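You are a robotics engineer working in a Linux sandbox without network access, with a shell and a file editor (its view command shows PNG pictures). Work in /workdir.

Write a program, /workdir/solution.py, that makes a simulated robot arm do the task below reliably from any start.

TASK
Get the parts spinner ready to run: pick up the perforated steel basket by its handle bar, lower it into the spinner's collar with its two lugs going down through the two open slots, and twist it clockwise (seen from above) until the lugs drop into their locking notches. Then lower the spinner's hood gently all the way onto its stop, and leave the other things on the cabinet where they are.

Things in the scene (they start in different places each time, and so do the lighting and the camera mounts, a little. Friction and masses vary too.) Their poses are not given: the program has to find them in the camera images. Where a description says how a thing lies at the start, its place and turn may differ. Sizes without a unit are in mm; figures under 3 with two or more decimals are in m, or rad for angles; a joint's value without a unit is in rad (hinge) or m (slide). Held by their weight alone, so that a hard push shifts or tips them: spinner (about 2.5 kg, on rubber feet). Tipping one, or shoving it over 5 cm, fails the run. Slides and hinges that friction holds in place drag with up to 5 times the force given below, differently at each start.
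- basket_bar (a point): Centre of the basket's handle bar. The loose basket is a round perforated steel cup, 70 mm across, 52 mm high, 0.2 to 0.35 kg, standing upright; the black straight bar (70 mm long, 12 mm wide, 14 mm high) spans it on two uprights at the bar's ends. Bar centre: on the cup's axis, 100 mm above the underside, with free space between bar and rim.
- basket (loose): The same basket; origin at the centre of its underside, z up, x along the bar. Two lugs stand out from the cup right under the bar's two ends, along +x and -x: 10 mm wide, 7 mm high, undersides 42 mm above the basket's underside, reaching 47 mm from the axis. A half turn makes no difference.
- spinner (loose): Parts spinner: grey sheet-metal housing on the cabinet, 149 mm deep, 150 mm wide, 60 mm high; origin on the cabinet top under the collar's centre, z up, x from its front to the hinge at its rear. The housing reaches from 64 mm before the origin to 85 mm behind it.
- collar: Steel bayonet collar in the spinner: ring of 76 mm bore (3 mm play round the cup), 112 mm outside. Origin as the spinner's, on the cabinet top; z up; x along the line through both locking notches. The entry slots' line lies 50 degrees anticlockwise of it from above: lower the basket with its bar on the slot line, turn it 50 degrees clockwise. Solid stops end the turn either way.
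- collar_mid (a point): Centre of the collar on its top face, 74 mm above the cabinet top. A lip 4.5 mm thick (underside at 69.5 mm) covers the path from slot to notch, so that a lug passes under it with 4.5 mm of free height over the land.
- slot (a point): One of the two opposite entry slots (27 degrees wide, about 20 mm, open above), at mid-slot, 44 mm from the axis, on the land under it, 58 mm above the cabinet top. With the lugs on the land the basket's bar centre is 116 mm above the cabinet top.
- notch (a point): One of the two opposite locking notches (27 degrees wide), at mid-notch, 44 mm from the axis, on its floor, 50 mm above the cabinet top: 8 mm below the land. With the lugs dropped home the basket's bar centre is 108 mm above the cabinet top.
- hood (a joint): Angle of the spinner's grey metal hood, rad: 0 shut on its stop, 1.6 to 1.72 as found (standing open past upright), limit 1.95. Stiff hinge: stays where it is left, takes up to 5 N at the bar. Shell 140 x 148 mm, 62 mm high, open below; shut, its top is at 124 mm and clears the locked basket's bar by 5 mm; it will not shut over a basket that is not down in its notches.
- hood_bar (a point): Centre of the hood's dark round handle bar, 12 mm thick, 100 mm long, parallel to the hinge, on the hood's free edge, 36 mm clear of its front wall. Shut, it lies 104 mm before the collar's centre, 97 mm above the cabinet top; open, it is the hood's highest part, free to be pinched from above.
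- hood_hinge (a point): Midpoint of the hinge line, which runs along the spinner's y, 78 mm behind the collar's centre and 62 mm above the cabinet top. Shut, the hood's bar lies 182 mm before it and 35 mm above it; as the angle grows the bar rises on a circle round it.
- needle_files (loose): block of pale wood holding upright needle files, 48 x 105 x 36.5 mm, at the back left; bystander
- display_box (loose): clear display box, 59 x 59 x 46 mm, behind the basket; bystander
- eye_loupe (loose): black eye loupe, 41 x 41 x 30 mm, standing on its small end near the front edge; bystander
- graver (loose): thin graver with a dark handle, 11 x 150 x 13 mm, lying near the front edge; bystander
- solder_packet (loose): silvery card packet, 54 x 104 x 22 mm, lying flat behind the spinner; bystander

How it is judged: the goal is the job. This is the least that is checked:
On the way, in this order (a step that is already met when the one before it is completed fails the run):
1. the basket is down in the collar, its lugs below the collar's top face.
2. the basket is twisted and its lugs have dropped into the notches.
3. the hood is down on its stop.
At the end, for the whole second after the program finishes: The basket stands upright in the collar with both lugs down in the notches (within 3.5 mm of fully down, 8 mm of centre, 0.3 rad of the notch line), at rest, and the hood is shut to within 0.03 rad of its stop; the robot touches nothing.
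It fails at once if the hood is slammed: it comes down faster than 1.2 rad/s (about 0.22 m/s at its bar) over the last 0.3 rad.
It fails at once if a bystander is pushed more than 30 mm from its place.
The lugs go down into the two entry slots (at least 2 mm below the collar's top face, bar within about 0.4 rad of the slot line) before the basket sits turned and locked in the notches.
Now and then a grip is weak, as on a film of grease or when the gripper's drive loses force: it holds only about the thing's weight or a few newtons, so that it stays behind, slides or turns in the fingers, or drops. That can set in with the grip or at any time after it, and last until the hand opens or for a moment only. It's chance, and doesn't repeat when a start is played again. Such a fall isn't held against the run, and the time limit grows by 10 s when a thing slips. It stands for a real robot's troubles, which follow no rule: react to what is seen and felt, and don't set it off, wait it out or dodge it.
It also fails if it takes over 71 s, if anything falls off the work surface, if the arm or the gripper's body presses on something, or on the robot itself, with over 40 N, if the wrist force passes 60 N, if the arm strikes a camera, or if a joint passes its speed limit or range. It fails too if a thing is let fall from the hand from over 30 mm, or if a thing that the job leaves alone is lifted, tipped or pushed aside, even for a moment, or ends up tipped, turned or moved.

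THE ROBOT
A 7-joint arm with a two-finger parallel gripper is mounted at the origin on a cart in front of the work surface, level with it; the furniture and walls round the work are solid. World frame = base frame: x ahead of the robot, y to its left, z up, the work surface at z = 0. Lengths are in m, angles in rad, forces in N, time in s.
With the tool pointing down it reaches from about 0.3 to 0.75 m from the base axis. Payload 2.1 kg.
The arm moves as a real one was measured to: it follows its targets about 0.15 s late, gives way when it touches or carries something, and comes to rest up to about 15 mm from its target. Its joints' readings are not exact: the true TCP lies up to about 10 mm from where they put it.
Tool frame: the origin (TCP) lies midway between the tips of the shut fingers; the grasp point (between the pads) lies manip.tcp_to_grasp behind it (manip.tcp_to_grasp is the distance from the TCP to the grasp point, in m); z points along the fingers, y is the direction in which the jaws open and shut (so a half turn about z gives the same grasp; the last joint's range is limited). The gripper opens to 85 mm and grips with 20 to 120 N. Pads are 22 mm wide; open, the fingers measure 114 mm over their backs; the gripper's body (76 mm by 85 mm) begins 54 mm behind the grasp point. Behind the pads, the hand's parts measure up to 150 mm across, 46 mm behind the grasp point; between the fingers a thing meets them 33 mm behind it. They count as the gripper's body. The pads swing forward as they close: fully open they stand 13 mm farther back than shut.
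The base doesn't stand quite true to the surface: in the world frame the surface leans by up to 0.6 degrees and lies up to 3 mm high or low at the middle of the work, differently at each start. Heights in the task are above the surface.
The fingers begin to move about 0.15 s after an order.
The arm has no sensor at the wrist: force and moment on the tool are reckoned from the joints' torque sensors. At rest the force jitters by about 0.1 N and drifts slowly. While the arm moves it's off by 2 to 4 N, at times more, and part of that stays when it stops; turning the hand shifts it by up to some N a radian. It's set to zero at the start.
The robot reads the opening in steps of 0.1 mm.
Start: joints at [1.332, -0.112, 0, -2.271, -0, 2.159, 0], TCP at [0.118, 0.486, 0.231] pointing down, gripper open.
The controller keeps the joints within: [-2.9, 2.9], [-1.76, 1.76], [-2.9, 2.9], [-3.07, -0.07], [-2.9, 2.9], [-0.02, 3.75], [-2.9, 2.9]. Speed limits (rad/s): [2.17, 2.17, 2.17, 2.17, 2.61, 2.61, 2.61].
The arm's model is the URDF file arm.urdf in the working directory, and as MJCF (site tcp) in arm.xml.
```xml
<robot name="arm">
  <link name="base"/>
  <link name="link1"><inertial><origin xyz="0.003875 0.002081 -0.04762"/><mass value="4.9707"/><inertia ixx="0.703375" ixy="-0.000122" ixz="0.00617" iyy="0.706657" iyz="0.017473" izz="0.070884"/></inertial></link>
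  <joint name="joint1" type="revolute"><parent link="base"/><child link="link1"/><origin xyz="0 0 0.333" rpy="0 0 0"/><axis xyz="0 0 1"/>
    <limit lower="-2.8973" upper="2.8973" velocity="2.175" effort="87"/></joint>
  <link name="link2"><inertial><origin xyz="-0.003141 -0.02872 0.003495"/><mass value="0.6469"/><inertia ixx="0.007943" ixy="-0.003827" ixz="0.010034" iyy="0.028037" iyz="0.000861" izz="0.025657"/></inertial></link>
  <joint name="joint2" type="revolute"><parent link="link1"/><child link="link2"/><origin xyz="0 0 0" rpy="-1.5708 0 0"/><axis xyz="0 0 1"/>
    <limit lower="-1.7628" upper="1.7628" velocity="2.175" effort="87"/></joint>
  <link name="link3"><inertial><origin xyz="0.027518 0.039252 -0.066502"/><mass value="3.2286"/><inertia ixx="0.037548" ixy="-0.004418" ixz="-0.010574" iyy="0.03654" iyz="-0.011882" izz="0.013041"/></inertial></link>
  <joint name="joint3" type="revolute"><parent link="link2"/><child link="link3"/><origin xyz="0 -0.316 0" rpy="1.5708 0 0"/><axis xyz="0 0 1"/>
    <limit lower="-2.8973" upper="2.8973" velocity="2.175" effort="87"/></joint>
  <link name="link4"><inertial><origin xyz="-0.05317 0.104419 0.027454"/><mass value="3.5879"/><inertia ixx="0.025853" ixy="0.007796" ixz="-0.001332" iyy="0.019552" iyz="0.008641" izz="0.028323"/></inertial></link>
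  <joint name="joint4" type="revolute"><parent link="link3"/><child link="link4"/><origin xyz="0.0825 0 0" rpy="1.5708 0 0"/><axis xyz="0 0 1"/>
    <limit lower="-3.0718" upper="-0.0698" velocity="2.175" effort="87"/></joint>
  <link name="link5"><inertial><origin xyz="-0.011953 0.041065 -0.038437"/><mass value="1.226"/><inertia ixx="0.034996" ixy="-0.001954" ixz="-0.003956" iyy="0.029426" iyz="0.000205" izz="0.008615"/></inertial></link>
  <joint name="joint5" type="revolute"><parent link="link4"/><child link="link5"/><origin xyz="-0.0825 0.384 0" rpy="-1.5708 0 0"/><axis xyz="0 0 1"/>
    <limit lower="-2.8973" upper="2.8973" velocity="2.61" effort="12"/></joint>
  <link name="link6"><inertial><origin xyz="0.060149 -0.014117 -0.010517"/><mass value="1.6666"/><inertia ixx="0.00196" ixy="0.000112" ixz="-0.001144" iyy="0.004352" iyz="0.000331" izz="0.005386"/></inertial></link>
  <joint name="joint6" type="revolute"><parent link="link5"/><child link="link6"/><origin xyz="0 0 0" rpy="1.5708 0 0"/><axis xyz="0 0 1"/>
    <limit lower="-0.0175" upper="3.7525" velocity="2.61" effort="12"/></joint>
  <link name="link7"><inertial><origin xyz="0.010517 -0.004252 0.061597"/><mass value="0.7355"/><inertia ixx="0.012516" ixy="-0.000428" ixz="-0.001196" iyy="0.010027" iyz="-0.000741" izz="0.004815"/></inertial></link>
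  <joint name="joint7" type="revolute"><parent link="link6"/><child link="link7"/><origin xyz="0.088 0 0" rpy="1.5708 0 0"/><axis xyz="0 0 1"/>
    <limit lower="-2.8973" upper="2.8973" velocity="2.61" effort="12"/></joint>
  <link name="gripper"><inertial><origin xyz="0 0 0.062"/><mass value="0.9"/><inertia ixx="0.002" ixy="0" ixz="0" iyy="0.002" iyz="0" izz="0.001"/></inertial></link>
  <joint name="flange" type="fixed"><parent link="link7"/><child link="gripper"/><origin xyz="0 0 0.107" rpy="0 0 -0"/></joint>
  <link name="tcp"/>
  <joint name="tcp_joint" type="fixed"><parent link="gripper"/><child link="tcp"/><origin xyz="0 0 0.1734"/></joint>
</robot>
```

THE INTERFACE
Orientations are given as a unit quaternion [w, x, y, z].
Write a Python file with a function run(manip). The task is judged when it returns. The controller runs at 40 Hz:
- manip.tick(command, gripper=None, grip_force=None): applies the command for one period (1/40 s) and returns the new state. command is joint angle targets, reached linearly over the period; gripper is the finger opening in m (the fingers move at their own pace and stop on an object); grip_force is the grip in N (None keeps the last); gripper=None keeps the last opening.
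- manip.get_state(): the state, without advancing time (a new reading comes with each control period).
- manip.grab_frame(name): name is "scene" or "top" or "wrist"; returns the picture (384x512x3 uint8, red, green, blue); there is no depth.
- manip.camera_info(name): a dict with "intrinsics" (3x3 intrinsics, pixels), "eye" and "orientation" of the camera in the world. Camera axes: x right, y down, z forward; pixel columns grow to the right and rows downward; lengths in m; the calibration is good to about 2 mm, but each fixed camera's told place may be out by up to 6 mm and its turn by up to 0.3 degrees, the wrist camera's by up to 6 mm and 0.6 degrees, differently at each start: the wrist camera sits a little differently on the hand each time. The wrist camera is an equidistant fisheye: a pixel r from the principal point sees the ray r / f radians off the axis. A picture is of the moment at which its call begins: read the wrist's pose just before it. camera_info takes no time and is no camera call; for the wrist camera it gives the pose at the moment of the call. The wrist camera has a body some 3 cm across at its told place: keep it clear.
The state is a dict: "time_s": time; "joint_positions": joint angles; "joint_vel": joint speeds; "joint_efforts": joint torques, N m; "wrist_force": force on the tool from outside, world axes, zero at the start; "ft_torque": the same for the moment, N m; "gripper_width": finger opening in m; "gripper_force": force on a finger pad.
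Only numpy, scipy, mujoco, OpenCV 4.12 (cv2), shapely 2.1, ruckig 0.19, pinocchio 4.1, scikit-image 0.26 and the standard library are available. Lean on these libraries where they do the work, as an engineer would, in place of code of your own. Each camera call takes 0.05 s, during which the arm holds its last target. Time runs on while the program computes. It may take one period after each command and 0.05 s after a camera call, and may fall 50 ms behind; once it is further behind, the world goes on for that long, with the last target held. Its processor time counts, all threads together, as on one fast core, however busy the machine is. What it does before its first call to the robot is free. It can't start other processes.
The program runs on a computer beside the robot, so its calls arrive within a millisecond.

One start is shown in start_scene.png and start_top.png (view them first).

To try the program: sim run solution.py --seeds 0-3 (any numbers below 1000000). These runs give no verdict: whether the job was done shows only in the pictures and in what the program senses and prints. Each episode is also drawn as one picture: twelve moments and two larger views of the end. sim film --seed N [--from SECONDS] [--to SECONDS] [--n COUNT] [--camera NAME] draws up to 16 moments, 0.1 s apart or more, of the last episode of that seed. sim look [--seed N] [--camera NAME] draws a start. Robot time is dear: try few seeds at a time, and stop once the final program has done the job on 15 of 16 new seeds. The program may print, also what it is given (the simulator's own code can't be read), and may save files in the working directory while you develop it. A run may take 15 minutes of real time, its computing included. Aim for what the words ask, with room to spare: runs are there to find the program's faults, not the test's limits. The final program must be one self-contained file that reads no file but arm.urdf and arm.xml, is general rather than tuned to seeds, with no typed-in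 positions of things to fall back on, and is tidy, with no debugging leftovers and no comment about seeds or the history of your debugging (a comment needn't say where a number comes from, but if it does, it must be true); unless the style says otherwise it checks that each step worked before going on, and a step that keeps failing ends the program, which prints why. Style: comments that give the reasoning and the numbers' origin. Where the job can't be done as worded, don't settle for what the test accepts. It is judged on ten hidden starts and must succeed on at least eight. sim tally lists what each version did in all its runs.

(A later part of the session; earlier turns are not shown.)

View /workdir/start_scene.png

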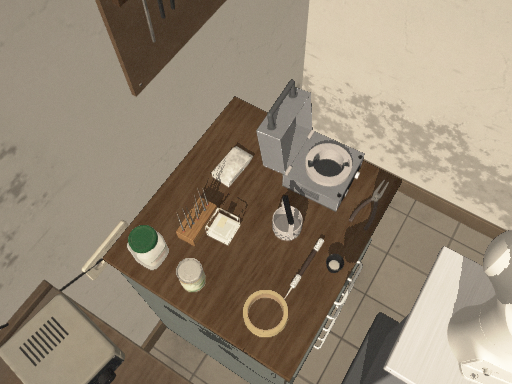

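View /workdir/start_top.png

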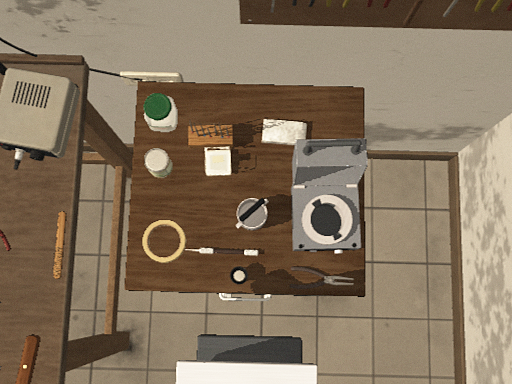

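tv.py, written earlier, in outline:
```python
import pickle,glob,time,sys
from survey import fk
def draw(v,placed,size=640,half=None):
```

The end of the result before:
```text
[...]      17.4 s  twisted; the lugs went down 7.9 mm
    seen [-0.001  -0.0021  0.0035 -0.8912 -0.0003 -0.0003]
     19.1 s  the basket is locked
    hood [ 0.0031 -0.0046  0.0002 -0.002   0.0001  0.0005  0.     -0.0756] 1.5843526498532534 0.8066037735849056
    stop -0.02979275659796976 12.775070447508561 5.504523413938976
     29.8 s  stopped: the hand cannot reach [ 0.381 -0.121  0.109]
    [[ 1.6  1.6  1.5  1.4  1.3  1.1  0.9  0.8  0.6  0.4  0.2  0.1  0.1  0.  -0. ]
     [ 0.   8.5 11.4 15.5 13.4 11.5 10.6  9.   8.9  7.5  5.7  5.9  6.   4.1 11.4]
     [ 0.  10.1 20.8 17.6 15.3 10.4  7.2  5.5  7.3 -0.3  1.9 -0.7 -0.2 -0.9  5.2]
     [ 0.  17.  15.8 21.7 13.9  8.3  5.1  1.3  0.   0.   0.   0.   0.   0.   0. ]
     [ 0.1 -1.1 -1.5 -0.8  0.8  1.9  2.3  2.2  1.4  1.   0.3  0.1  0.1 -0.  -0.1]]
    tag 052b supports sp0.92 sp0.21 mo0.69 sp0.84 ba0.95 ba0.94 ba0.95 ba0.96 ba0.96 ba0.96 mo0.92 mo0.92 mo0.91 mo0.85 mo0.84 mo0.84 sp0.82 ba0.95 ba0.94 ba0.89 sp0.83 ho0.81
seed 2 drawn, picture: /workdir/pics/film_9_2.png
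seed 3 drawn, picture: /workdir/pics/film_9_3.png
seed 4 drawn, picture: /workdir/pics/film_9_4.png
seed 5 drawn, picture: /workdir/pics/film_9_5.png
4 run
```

```bash
cd /workdir; cat > geo2.py <<'E'
from tv import *
def mk(R=35.5,Ri=32.7,Rb=32,hb=6,c=4,L=35,H=52,bz=100,bw=6,lug=47):
    return [Solid(np.vstack([arc(Rb,0),arc(35,hb),arc(R,H)])),Lines(arc(Ri,H)),rod(0,L,(0,0,bz),(bw,7),c),
    *(box((s*35,s*lug),(-5,5),(42,49),step=.002) for s in(-1,1)),*(box((s*32,s*35.5),(-5.5,5.5),(52,97),drawn=False) for s in(-1,1))]
def ms(Ro=56,Ri=38,Rs=50,W=75,F=64,B=85,Z0=0,H=60,sx=57,sy=62,sr=4.5):
    C=[Solid(np.vstack([arc(Ro,H),arc(Ro,74)])),Lines(*(np.vstack([arc(Ri,74,a-166.5,a-13.5,25),arc(Rs,74,a-13.5,a+13.5,5),arc(Ri,74,a+13.5,a+13.5,1)]) for a in(0,180)),step=.002)]
    Ho=[box((-F,B),(-W,W),(Z0,H),step=.006),Lines(*(arc(sr,H+1,n=13)+(-sx/1000,y/1000,0) for y in(-sy,sy)))]
    return lambda x:[(Ho,frame(x)),(C,frame(x)@pose(yaw=x[6]))]
D=[]
for t in('a2f5','0b77','d90b','052b'):
    log,fr,fits=pickle.load(open(f'data/r_{t}.pkl','rb'));W=[p for p in fr if p[0]=='wrist'];err=-fits[2]['x']
    D.append(dict(s0=(wv(W[1],err)[0],fits[3]['x']),b0=(wv(W[2],err)[0],fits[5]['x']),b1=(wv(W[3],err)[0],fits[8]['x']),b2=(wv(W[6],err)[0].behind([Bore()],frame(fits[20]['x'])),fits[18]['x']),s2=(wv(W[6],err)[0].behind(BASKET,frame(fits[18]['x'])),fits[20]['x'])))
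def q(v,m,y):
    _,_,w,n=v.outline(m(y));o,wt=v.nearest_edges(v.project(w),n,2);return np.mean(wt*np.exp(-(o/.7)**2))
def evs(**k):
    m=ms(**k);r=[];z=[]
    for d in D:
        for n in('s0','s2'):
            v,x=d[n];y,s=fit(v,m,x,[.01,.01,.01,.05,.01,.01,.05,0],(3,2,2,2));r.append(q(v,m,y));z.append(y[2]-x[2])
    return np.mean(r),np.mean(z)*1000
def evb(**k):
    B=mk(**k);m=lambda x:[(B,frame(x))];r=[];z=[]
    for d in D:
        for n in('b0','b1','b2'):
            v,x=d[n];y,s=fit_basket(v,m,x,[.01,.01,.01,.1,.007,.007]);r.append(q(v,m,y));z.append(y[2]-x[2])
    return np.mean(r),np.mean(z)*1000
for d in D: print([round(d[k][1][2]*1000,1) for k in d])
for k,vals in dict(Ro=(55,56,57),Ri=(37,38,39),Rs=(49,50,51),W=(74,75,76),F=(63,64,65),B=(72,78,85),Z0=(0,3,6),H=(58,60,62),sx=(56,57,58),sy=(61,62,63),sr=(4,4.5,5)).items(): print(k,vals,np.array([evs(**{k:v}) for v in vals]).ravel())
for k,vals in dict(R=(35,35.5,36),Ri=(32,32.7,33.3),L=(34,35,36),H=(50,52,54),bz=(98,100,102),bw=(5.5,6,6.5),lug=(46,47,48)).items(): print(k,vals,np.array([evb(**{k:v}) for v in vals]).ravel())
print(evb(R=35,Ri=32.2),evb(R=35,Ri=32.2,L=34.5,bw=5.9))
E
OMP_NUM_THREADS=1 python geo2.py
```

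```text
[np.float64(0.7), np.float64(-1.8), np.float64(-1.7), np.float64(3.5), np.float64(0.6)]
[np.float64(0.3), np.float64(-4.2), np.float64(-3.9), np.float64(4.1), np.float64(0.2)]
[np.float64(5.1), np.float64(0.5), np.float64(1.5), np.float64(9.8), np.float64(5.0)]
[np.float64(0.4), np.float64(-1.8), np.float64(-1.4), np.float64(3.5), np.float64(-0.0)]
Ro (55, 56, 57) [ 0.4552  0.4659  0.5584  0.0274  0.514  -1.4475]
Ri (37, 38, 39) [ 0.5164  0.9927  0.5584  0.0274  0.4353 -0.4339]
Rs (49, 50, 51) [ 0.5448  0.3396  0.5584  0.0274  0.5224 -0.0195]
W (74, 75, 76) [ 0.4943  0.3537  0.5584  0.0274  0.531  -1.1701]
F (63, 64, 65) [ 0.5303  0.1159  0.5584  0.0274  0.5412 -0.5183]
B (72, 78, 85) [0.5566 0.1524 0.5589 0.2331 0.5584 0.0274]
Z0 (0, 3, 6) [0.5584 0.0274 0.5596 0.0606 0.5588 0.0711]
H (58, 60, 62) [ 0.533   0.195   0.5584  0.0274  0.5533 -0.6114]
sx (56, 57, 58) [0.5577 0.0961 0.5584 0.0274 0.5589 0.0009]
sy (61, 62, 63) [0.5647 0.0243 0.5584 0.0274 0.5538 0.0784]
sr (4, 4.5, 5) [0.5601 0.0319 0.5584 0.0274 0.5588 0.0418]
R (35, 35.5, 36) [ 0.7147  1.7117  0.7631  0.1103  0.7167 -1.7175]
Ri (32, 32.7, 33.3) [ 0.7095  0.4616  0.7631  0.1103  0.7248 -0.3695]
L (34, 35, 36) [ 0.7421  0.3241  0.7631  0.1103  0.7186 -0.4493]
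H (50, 52, 54) [ 0.7228  1.5392  0.7631  0.1103  0.7348 -1.6821]
bz (98, 100, 102) [ 0.7393  0.3928  0.7631  0.1103  0.7245 -0.4515]
bw (5.5, 6, 6.5) [ 0.6502  0.6517  0.7631  0.1103  0.6156 -0.3068]
lug (46, 47, 48) [ 0.7552  0.1336  0.7631  0.1103  0.7575 -0.0152]
(np.float64(0.7168302574758711), np.float64(2.341455650561314)) (np.float64(0.7466027161909273), np.float64(2.7575391026473093))
```

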